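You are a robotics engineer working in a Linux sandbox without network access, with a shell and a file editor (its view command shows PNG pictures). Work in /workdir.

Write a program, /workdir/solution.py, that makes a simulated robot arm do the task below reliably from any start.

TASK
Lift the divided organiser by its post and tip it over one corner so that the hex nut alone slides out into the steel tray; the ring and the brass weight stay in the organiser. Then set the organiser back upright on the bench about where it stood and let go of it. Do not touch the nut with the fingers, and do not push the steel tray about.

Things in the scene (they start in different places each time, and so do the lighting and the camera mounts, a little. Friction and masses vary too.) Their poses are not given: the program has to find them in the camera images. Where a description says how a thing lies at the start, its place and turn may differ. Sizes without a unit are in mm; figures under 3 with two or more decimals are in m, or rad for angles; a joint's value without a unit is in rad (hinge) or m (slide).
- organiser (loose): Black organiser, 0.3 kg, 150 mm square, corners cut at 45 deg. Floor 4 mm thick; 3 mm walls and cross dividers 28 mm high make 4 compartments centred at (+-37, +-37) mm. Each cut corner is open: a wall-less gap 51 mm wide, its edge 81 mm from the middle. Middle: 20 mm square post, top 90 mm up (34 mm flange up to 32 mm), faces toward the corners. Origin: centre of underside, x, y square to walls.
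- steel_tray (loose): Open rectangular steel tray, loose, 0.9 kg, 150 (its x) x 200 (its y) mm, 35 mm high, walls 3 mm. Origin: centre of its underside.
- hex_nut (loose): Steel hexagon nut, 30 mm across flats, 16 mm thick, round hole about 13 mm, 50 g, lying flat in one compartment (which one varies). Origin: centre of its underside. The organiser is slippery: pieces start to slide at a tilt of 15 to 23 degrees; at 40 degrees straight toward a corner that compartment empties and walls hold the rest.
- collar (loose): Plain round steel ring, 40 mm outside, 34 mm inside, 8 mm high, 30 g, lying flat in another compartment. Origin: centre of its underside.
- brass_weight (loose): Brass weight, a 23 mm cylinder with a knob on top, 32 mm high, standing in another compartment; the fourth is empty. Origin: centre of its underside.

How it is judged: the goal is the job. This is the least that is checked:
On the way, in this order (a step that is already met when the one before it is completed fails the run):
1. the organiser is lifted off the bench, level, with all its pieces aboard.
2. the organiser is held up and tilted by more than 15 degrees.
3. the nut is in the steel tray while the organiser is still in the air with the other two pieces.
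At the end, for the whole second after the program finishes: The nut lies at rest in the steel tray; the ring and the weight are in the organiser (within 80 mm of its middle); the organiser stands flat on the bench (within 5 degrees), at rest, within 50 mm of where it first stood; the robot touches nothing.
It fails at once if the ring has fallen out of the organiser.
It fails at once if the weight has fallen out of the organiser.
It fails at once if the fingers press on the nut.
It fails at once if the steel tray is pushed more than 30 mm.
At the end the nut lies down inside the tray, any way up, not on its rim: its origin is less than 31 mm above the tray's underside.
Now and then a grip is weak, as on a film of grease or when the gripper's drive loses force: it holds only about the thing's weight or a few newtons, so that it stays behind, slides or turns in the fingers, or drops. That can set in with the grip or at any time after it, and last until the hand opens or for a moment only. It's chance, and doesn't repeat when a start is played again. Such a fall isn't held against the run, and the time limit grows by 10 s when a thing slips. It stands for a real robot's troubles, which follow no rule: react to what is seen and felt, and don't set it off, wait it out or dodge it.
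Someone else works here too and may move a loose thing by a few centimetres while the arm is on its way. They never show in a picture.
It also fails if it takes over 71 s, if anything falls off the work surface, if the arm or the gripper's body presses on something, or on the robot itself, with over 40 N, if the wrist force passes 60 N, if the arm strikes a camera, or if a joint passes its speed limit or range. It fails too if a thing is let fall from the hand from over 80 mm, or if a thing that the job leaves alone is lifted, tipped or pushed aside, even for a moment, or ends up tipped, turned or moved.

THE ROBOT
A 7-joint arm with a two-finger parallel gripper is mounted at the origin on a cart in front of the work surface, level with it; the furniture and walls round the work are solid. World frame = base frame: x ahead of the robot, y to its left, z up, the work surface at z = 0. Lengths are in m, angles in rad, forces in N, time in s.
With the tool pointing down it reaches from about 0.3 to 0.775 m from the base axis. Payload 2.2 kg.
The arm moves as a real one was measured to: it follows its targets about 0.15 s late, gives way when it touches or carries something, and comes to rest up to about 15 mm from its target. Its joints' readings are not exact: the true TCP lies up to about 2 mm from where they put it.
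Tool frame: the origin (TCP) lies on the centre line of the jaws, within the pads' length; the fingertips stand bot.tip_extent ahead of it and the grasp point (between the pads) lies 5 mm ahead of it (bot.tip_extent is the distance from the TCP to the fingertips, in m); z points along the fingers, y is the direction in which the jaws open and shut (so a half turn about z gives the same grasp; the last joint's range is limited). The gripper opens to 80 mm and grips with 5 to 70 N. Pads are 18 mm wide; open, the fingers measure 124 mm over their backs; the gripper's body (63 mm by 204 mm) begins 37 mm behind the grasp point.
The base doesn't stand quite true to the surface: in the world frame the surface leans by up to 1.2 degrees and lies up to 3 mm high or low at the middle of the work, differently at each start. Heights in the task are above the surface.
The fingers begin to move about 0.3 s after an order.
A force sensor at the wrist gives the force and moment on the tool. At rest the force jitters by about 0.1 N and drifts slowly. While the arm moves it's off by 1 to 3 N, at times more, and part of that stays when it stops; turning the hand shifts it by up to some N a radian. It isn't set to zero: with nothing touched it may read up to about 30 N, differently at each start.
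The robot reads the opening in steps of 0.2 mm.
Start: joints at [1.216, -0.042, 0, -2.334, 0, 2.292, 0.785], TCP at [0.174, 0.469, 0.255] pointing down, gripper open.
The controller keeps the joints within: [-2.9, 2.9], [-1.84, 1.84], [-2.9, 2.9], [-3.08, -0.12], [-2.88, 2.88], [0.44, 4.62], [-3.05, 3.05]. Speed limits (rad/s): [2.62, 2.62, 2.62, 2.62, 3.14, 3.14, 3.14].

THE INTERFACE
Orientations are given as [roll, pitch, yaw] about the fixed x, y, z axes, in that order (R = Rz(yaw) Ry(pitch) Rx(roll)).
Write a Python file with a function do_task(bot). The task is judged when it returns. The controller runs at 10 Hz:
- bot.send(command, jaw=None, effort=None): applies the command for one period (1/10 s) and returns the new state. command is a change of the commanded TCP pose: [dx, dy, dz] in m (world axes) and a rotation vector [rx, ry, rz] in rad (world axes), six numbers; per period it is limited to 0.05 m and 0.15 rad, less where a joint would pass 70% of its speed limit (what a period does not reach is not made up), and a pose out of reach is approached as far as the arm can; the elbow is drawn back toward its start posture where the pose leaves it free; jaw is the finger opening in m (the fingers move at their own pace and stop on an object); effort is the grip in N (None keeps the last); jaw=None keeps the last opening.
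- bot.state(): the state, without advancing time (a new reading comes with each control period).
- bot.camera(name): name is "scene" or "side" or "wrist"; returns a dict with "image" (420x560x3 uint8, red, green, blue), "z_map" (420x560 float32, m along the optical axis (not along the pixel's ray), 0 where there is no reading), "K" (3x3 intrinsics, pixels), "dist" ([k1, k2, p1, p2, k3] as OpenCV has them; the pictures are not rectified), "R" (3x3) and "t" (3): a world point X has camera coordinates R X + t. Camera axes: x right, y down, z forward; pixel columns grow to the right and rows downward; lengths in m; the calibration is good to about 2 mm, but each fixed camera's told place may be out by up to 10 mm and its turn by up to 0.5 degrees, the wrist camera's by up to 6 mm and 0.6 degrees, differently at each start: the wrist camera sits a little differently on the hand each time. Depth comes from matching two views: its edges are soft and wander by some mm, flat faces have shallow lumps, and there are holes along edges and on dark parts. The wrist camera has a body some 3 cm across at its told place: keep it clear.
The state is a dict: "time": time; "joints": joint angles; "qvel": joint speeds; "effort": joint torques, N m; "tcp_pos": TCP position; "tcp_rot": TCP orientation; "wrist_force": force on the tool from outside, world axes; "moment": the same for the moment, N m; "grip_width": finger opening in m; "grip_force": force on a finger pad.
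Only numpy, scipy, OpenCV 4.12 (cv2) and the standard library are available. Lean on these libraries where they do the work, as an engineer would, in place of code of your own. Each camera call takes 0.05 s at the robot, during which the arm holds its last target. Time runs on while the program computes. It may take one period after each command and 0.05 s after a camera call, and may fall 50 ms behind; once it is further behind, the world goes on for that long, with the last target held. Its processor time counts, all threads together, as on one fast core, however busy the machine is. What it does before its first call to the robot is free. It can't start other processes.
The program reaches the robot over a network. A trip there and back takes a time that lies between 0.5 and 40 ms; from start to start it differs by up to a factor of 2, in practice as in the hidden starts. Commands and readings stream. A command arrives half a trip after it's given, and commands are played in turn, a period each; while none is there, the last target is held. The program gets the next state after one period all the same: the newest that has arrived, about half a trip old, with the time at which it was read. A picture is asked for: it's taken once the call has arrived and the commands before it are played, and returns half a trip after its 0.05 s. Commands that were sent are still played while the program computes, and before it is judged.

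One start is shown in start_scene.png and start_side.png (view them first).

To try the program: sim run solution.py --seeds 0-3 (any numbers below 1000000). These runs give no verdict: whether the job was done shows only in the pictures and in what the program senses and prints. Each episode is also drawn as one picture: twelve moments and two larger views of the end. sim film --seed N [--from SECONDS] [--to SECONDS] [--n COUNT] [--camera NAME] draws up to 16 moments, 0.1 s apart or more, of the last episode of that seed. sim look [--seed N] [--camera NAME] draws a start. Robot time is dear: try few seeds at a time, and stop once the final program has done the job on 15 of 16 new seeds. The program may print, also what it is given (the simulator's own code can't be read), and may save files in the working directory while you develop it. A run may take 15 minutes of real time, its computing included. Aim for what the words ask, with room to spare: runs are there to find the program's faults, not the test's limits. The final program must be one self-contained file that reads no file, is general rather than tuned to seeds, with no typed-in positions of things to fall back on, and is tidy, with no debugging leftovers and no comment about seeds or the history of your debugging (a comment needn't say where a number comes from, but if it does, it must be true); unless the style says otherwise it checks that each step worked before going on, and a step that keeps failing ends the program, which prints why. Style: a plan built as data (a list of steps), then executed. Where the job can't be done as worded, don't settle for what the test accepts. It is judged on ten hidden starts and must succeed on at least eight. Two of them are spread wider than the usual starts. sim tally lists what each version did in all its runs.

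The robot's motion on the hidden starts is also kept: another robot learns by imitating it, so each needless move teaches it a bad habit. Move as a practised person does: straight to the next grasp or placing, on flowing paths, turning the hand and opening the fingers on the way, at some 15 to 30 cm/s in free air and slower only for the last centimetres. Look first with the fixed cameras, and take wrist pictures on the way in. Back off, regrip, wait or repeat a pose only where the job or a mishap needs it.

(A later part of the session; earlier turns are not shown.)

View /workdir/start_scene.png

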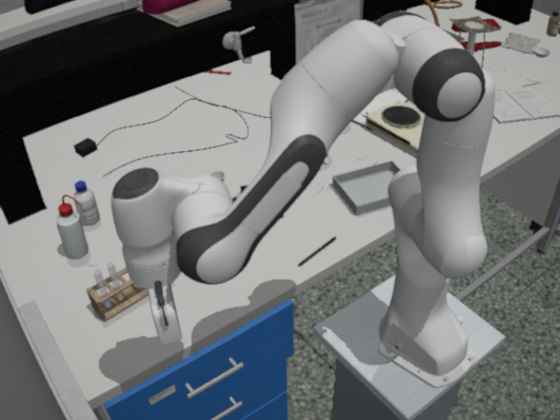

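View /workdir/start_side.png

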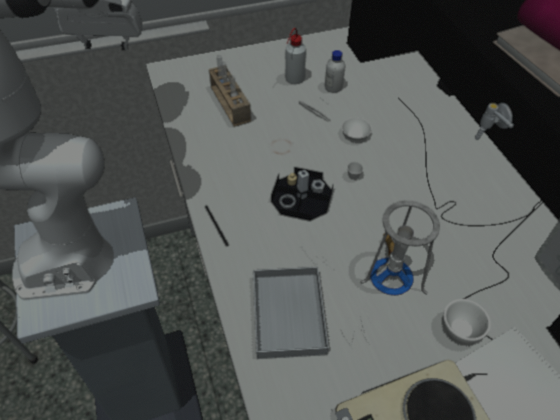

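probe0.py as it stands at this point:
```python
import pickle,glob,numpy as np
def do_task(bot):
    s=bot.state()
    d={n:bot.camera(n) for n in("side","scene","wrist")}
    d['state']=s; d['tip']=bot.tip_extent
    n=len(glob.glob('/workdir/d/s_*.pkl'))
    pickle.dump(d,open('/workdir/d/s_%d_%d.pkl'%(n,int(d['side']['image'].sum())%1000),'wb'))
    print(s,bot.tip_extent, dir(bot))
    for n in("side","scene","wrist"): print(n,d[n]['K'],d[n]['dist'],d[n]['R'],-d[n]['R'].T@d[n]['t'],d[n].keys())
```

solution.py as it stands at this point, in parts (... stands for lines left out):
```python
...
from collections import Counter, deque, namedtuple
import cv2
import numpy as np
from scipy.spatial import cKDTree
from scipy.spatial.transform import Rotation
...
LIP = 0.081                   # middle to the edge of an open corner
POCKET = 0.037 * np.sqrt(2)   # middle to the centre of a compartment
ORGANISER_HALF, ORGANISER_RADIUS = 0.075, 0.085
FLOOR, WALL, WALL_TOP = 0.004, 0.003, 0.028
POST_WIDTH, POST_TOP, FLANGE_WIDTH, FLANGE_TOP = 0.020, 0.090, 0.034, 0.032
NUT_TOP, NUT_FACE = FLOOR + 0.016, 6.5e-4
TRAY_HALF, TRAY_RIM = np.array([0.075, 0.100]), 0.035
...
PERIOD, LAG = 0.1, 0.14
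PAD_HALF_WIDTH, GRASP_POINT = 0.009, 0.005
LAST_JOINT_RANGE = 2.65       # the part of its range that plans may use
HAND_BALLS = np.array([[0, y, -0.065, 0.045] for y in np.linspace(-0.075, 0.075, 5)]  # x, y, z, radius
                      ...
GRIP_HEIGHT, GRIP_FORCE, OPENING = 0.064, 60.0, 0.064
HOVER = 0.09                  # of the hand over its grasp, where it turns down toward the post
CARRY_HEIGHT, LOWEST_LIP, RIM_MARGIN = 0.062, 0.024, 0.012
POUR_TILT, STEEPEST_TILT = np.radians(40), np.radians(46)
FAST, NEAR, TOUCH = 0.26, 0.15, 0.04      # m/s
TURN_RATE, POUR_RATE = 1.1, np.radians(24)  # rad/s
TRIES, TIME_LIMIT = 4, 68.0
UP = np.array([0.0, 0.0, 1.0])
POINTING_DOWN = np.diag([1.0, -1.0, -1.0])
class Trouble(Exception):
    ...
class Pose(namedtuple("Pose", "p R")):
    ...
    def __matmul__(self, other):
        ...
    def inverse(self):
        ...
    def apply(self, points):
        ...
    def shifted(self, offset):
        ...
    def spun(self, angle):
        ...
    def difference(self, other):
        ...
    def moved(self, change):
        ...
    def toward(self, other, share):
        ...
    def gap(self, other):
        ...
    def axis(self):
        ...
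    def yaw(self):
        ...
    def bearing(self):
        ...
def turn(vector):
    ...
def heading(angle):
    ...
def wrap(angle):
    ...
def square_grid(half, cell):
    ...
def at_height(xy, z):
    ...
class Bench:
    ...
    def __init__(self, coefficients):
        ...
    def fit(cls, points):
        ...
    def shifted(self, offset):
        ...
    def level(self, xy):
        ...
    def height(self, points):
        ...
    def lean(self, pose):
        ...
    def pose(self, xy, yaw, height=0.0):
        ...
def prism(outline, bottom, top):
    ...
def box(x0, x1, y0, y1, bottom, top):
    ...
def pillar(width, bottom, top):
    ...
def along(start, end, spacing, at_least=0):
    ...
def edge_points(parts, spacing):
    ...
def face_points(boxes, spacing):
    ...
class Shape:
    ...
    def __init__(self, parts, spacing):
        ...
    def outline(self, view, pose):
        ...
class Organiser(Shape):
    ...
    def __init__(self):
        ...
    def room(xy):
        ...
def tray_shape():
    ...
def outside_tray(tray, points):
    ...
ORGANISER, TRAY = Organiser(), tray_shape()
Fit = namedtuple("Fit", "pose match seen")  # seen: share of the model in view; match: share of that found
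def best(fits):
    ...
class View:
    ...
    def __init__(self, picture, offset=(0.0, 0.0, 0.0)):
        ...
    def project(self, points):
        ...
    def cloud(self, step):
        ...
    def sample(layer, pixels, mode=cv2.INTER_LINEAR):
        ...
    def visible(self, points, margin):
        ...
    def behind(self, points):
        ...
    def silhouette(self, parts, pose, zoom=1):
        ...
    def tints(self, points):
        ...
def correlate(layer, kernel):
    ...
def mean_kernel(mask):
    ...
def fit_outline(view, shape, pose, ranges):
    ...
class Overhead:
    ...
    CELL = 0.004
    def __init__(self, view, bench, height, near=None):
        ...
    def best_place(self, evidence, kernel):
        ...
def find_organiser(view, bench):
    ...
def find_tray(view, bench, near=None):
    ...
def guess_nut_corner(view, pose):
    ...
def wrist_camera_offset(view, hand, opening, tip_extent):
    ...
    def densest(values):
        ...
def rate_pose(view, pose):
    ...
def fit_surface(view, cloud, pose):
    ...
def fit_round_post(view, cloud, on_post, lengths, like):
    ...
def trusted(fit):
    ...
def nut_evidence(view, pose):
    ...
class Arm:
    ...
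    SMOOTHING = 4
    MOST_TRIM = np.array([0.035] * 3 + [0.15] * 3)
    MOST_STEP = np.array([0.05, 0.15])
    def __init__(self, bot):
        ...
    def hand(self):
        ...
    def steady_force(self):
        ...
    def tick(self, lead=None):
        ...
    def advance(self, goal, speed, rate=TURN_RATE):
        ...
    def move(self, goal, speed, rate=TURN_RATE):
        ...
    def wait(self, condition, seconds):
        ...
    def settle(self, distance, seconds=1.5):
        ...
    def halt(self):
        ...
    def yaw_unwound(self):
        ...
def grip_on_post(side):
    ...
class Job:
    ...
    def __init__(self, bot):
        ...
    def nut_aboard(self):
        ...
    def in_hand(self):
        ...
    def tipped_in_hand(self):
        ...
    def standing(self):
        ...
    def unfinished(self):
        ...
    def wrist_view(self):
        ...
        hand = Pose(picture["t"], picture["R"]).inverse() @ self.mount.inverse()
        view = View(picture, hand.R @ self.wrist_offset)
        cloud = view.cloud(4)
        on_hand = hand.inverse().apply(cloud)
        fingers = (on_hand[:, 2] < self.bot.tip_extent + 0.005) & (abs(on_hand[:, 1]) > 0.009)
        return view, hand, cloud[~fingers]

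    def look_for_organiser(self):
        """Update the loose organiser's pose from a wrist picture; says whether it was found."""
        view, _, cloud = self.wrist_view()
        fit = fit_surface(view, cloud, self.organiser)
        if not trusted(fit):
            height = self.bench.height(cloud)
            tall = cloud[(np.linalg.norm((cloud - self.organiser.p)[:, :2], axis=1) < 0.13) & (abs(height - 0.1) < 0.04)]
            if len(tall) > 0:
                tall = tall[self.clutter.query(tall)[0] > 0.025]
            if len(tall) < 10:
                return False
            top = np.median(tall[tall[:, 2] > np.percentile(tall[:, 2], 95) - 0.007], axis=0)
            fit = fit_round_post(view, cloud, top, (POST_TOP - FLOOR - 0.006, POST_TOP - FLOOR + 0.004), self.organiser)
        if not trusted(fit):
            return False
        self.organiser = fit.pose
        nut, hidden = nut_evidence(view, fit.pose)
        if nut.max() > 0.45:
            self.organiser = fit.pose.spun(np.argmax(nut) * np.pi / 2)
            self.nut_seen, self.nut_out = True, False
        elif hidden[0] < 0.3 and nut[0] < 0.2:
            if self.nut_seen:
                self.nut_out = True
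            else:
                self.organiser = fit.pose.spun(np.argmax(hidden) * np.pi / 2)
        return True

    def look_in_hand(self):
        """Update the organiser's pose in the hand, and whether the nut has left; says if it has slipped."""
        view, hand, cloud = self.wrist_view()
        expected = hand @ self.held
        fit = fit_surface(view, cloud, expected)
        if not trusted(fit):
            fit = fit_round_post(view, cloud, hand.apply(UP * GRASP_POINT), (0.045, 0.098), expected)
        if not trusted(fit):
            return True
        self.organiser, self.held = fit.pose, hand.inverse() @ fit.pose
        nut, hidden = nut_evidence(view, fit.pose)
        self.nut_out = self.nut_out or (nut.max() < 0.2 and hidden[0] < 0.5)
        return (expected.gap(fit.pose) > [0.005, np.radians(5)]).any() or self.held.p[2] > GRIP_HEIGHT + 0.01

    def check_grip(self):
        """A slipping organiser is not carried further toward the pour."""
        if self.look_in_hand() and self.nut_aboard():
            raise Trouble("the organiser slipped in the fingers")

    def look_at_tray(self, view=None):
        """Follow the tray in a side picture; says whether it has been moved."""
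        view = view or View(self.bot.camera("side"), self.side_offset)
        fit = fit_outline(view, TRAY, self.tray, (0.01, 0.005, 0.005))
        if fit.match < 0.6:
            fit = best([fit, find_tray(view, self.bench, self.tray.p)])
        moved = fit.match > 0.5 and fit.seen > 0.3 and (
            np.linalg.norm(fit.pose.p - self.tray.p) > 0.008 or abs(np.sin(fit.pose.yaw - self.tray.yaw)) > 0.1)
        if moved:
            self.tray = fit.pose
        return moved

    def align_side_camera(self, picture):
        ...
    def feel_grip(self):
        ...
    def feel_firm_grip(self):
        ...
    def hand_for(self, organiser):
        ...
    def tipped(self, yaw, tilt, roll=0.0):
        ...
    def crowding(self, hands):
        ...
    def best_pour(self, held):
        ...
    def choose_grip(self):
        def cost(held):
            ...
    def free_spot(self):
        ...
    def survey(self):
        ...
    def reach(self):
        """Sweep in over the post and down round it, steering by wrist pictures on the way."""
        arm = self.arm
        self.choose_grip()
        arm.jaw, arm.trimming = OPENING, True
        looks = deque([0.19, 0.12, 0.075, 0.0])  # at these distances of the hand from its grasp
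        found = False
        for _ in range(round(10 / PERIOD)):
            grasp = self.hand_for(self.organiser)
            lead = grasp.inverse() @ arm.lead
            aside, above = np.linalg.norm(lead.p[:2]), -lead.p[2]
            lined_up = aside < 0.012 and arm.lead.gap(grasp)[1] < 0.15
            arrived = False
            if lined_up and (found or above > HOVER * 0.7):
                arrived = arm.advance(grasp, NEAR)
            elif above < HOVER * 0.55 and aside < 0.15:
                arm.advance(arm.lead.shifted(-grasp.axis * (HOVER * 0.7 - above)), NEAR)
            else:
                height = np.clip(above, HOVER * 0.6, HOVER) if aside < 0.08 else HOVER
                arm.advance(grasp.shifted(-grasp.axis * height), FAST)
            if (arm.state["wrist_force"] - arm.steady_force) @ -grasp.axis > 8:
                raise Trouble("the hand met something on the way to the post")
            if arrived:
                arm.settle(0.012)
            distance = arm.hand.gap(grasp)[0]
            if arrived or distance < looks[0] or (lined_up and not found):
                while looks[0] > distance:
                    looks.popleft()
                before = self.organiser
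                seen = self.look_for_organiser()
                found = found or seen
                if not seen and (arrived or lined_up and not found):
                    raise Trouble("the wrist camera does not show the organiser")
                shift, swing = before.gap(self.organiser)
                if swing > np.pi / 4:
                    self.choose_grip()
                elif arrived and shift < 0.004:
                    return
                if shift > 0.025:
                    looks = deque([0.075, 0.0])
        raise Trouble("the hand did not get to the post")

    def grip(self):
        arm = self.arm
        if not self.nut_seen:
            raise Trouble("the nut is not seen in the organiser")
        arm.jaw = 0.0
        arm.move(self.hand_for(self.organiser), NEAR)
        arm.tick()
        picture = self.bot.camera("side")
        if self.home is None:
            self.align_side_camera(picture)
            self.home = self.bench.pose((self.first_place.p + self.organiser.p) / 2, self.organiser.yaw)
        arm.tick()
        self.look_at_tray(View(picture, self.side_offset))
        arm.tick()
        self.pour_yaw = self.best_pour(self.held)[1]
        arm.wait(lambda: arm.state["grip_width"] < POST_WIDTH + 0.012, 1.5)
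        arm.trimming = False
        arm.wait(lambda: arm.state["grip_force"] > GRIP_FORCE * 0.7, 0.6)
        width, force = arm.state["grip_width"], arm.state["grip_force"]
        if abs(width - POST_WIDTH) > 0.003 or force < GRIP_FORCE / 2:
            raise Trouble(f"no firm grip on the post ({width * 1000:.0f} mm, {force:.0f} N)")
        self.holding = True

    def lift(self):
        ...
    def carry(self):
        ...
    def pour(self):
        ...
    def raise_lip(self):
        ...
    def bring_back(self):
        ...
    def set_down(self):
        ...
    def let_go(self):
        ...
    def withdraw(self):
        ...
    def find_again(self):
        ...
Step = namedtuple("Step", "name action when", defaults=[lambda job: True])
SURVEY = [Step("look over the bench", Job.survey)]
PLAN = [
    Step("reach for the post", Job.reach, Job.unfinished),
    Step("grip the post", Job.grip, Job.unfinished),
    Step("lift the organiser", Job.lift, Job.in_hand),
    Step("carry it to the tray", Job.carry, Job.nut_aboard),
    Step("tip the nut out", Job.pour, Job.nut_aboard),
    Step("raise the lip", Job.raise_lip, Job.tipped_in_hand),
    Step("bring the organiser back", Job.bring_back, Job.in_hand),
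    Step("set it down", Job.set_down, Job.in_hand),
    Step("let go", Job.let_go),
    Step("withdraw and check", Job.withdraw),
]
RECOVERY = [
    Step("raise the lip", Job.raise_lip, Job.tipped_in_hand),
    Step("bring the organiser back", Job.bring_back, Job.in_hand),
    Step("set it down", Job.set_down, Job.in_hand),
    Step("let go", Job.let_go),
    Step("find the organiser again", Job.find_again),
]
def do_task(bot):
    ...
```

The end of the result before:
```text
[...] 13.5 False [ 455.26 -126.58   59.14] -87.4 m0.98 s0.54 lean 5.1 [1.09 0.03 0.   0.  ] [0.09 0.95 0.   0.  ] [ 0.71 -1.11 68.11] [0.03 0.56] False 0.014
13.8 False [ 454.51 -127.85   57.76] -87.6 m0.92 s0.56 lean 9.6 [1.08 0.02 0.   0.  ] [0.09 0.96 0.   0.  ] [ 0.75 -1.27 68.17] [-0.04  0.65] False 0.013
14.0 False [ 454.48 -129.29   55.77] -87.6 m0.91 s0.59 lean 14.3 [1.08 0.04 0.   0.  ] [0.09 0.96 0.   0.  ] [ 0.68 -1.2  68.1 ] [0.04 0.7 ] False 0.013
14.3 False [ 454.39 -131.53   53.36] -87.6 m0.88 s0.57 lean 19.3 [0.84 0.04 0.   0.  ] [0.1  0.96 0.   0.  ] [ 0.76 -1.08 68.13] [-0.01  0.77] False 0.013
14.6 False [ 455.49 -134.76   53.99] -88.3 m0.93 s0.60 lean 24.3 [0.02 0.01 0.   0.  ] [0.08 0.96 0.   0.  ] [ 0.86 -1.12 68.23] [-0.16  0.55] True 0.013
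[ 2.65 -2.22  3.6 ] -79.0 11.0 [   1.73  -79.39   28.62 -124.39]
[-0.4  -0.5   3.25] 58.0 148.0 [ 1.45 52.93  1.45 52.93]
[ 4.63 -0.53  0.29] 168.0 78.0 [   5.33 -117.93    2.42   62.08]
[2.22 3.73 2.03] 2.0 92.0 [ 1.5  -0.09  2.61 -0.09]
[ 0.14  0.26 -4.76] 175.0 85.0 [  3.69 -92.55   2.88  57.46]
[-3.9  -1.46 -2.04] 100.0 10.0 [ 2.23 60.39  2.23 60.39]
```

```bash
cd /workdir; python3 - <<'E'
s=open('solution.py').read()
s=s.replace('''        view, _, cloud = self.wrist_view()
        fit = fit_surface(view, cloud, self.organiser)
        if not trusted(fit):
            height = self.bench.height(cloud)
            tall = cloud[(np.linalg.norm((cloud - self.organiser.p)[:, :2], axis=1) < 0.13) & (abs(height - 0.1) < 0.04)]
''','''        view, _, cloud = self.wrist_view()
        height = self.bench.height(cloud)
        away = np.linalg.norm((cloud - self.organiser.p)[:, :2], axis=1)
        ground = height[(away > 0.1) & (away < 0.2) & (abs(height) < 0.025)]
        start = self.organiser
        if len(ground) > 100 and self.standing():
            start = self.bench.pose(start.p, start.yaw, np.median(ground))
        fit = fit_surface(view, cloud, start)
        if not trusted(fit):
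            tall = cloud[(away < 0.13) & (abs(height - 0.1) < 0.04)]
''')
open('solution.py','w').write(s)
E
OMP_NUM_THREADS=1 python3 t4.py | head -18
cat > tail.py <<'E'


import pickle as _pk, os as _os, time as _tm
_real=do_task
FAULT=None
class _Rec:
    def __init__(s,b): s.b=b;s.tip_extent=b.tip_extent;s.log=[];s.pics=[];s.job=None;s.step=''
    def state(s): return s.b.state()
    def send(s,c,jaw=None,effort=None):
        if FAULT: jaw,effort=FAULT(s,jaw,effort)
        st=s.b.send(c,jaw,effort);a=s.job.arm
        s.log.append((st,tuple(a.aim),a.trim.copy(),s.step));return st
    def camera(s,n):
        c=s.b.camera(n);s.pics.append((n,s.b.state(),c));return c
def do_task(bot):
    r=_Rec(bot);out=[]
    f=lambda p:'(%.0f %.0f %.0f y%.0f)'%(*p.p*1e3,np.degrees(p.yaw))
    def w(st):
        def act(job):
            r.job=job;r.step=st.name;out.append('%s@%.1f'%(st.action.__name__,bot.state()['time']));st.action(job)
            if st.action.__name__=='survey': out.append('O'+f(job.organiser)+' T'+f(job.tray))
            if st.action.__name__=='grip': out.append('O'+f(job.organiser)+' first'+f(job.first_place)+' off%s pour%.0f'%((job.side_offset*1e3).round(),np.degrees(job.pour_yaw)))
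            if st.action.__name__=='pour': out.append('tilt%.0f'%np.degrees(job.tilt))
            if st.action.__name__=='withdraw': out.append('O'+f(job.organiser))
        return st._replace(action=act)
    for L in(SURVEY,PLAN,RECOVERY): L[:]=[w(s) for s in L]
    def spy(name,fmt):
        o=getattr(Job,name)
        def g(job,*a):
            v=o(job,*a);t=fmt(job,v)
            if t: out.append(t)
            return v
        setattr(Job,name,g)
    spy('look_for_organiser',lambda j,v:'w'+(f(j.organiser) if v else '-'))
    spy('look_in_hand',lambda j,v:'SLIP%s'%(j.held.p*1e3).round() if v else 'h')
    spy('look_at_tray',lambda j,v:'TRAYMOVED'+f(j.tray) if v else 't')
    try: _real(r)
    finally:
        print(' '.join(out))
        k='%06d'%(int(r.pics[0][2]['image'].sum())%1000000);print('id',k,'maxq7 %.2f'%max(abs(l[0]['joints'][6]) for l in r.log))
        _os.makedirs('/workdir/d/'+k,exist_ok=True)
        _pk.dump(r.log,open('/workdir/d/%s/log.pkl'%k,'wb'))
        for n in('side','wrist'): r.camera(n)
        for i in range(0,len(r.pics),30): _pk.dump(r.pics[i:i+30],open('/workdir/d/%s/pics%03d.pkl'%(k,i),'wb'))
E
cat solution.py tail.py > dev.py; sim run dev.py --seeds 0-2
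```

```text
0.17204259 [-0.43 -0.5   3.26] 5060
0.02261373 [(np.float64(1.4484954422084297), np.float64(0.9236743825239191)), (np.float64(1.4484954422084297), np.float64(0.9236743825239191))] 1.01397174520403
0.7 False [479.81  96.6  -15.88] 58.1 m0.00 s0.00 lean 0.0 [0. 0. 0. 0.] [1. 1. 1. 1.] [-227.83  413.24  268.29] [-0.95 -1.22] False 0.005
1.1 False [479.81  96.6  -15.88] 58.1 m0.00 s0.00 lean 0.0 [0. 0. 0. 0.] [1. 1. 1. 1.] [-119.28  391.77  255.51] [-2.47 -1.14] False 0.006
1.4 False [479.81  96.6  -15.88] 58.1 m0.00 s0.00 lean 0.0 [0. 0. 0. 0.] [1. 1. 1. 1.] [ -9.37 337.95 240.62] [-2.33 -0.75] False 0.005
1.8 False [479.81  96.6  -15.88] 58.1 m0.10 s0.26 lean 0.0 [0.19 1.95 0.   0.  ] [0.93 0.61 1.   1.  ] [ 62.88 258.86 226.42] [-2.11 -0.33] False 0.009
2.2 False [479.81  96.6  -15.88] 58.1 m0.08 s0.45 lean 0.0 [0.55 3.24 1.24 0.23] [0.87 0.41 0.72 0.96] [ 95.69 170.05 216.23] [-1.62 -0.32] False 0.048
2.5 True [469.42  88.66  -3.35] 59.4 m0.92 s0.69 lean 0.1 [0.76 0.19 0.02 0.01] [0.33 0.06 0.16 0.74] [ 79.03  93.61 190.72] [-0.89 -0.1 ] False 0.032
2.9 True [469.44  89.07  -3.86] 58.8 m0.87 s0.86 lean 0.4 [0.87 0.16 0.   0.  ] [0.   0.15 0.02 0.06] [ 38.37  30.4  179.62] [0.14 0.33] False 0.027
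3.3 True [469.33  89.78  -3.97] 59.0 m0.91 s0.94 lean 0.5 [0.97 0.05 0.   0.  ] [0.   0.37 0.   0.  ] [ -0.99   4.76 167.78] [0.23 0.69] False 0.027
3.6 True [469.55  89.91  -3.99] 58.7 m0.90 s0.88 lean 0.6 [0.9  0.04 0.   0.  ] [0.   0.38 0.   0.  ] [ -3.8    4.92 166.19] [0.31 0.78] False 0.027
4.0 True [469.27  89.8   -3.93] 59.1 m0.92 s0.85 lean 0.7 [0.94 0.04 0.   0.  ] [0.   0.36 0.   0.  ] [ -3.83   5.44 165.93] [0.31 0.66] False 0.026
4.1 True [469.53  90.06  -3.96] 58.9 m0.89 s0.91 lean 0.6 [0.94 0.02 0.   0.  ] [0.   0.38 0.   0.  ] [ -3.56   5.28 165.91] [0.16 0.61] False 0.027
4.6 True [469.39  89.92  -4.03] 58.9 m0.93 s0.84 lean 0.6 [0.93 0.06 0.   0.  ] [0.   0.39 0.   0.  ] [ -3.23   5.25 163.58] [0.05 0.6 ] False 0.027
5.0 True [469.53  90.31  -4.  ] 59.0 m0.88 s0.91 lean 0.5 [0.98 0.06 0.   0.  ] [0.   0.46 0.   0.  ] [ -3.15   2.5  136.38] [0.1  1.16] False 0.027
5.3 True [469.55  91.36  -3.97] 58.9 m0.86 s0.85 lean 0.5 [1.03 0.04 0.   0.  ] [0.  0.6 0.  0. ] [ -2.19   0.09 103.16] [0.25 1.46] False 0.029
5.5 True [469.64  91.61  -3.8 ] 59.1 m0.96 s0.78 lean 0.7 [1.03 0.1  0.   0.  ] [0.   0.6  0.02 0.  ] [-1.06 -1.68 86.36] [0.34 1.56] False 0.025
6.0 False [479.81  96.6  -15.88] 58.1 m0.20 s0.73 lean 0.0 [0.68 0.34 1.29 0.41] [0.48 0.83 0.15 0.04] [  5.85 -12.45  80.75] [-0.22  1.3 ] False 0.048
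seed 0: ran (13.72 s, 0.13 s of it while the program computed)
  peaks (forces smoothed over 0.04 s; joint_speed as a share of its limit): {'wrist_N': 5.85, 'joint_speed': 0.36}
  printed:
    Done: the nut is out and the organiser is back.
    survey@0.0 O(482 226 3 y-79) T(455 -311 -4 y59) reach@0.3 w(487 221 5 y-80) w(487 221 4 y-80) w(487 221 4 y-80) w(487 222 4 y-80) grip@3.0 t O(487 222 4 y-80) first(486 220 4 y-79) off[ 4. -5.  1.] pour-80 lift@3.9 h carry@4.4 h t pour@6.4 h h tilt32 raise_lip@7.6 bring_back@8.0 h set_down@9.9 h let_go@10.7 withdraw@11.2 w(488 218 4 y-80) O(488 218 4 y-80)
    id 803969 maxq7 1.09
seed 1: ran (14.32 s, 0.18 s of it while the program computed)
  peaks (forces smoothed over 0.04 s; joint_speed as a share of its limit): {'wrist_N': 8.74, 'joint_speed': 0.43}
  printed:
    2.4 s, reach for the post: the wrist camera does not show the organiser
    Done: the nut is out and the organiser is back.
    survey@0.0 O(559 219 -7 y2) T(491 -132 -4 y20) reach@0.2 w- w- let_go@2.4 find_again@2.4 w(554 218 -3 y2) reach@2.5 w(554 219 -3 y2) w(554 219 -3 y2) w(554 220 -3 y2) grip@3.7 t O(554 220 -3 y2) first(554 220 -3 y2) off[-5.  1.  4.] pour-0 lift@4.6 h carry@5.1 h t pour@6.8 h h h tilt37 raise_lip@8.3 bring_back@8.8 h set_down@10.4 h let_go@11.3 withdraw@11.8 w(555 216 -3 y2) O(555 216 -3 y2)
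    id 045128 maxq7 1.08
seed 2: ran (16.64 s, 0.18 s of it while the program computed)
  peaks (forces smoothed over 0.04 s; joint_speed as a share of its limit): {'wrist_N': 8.34, 'joint_speed': 0.49}
  printed:
    2.5 s, reach for the post: the wrist camera does not show the organiser
    3.8 s, reach for the post: the wrist camera does not show the organiser
    Done: the nut is out and the organiser is back.
    survey@0.0 O(582 112 6 y168) T(527 -121 1 y164) reach@0.3 w- w- let_go@2.6 find_again@2.6 w- w(572 96 0 y166) reach@3.4 w- w- let_go@3.8 find_again@3.8 w- w(572 96 -0 y166) reach@4.5 w(572 96 -0 y166) w(572 97 -0 y166) w(572 98 -0 y166) w(572 100 -0 y167) grip@6.2 t O(572 100 -0 y167) first(572 99 -0 y168) off[-10. -13.  -6.] pour75 lift@7.0 h carry@7.6 h t pour@9.2 h h h tilt37 raise_lip@10.7 bring_back@11.2 h set_down@12.8 h let_go@13.7 withdraw@14.2 w(574 94 -0 y168) O(574 94 -0 y168)
    id 076981 maxq7 1.33
seed 0 drawn, picture: /workdir/pics/film_10_0.png
seed 1 drawn, picture: /workdir/pics/film_10_1.png
seed 2 drawn, picture: /workdir/pics/film_10_2.png
3 run
```

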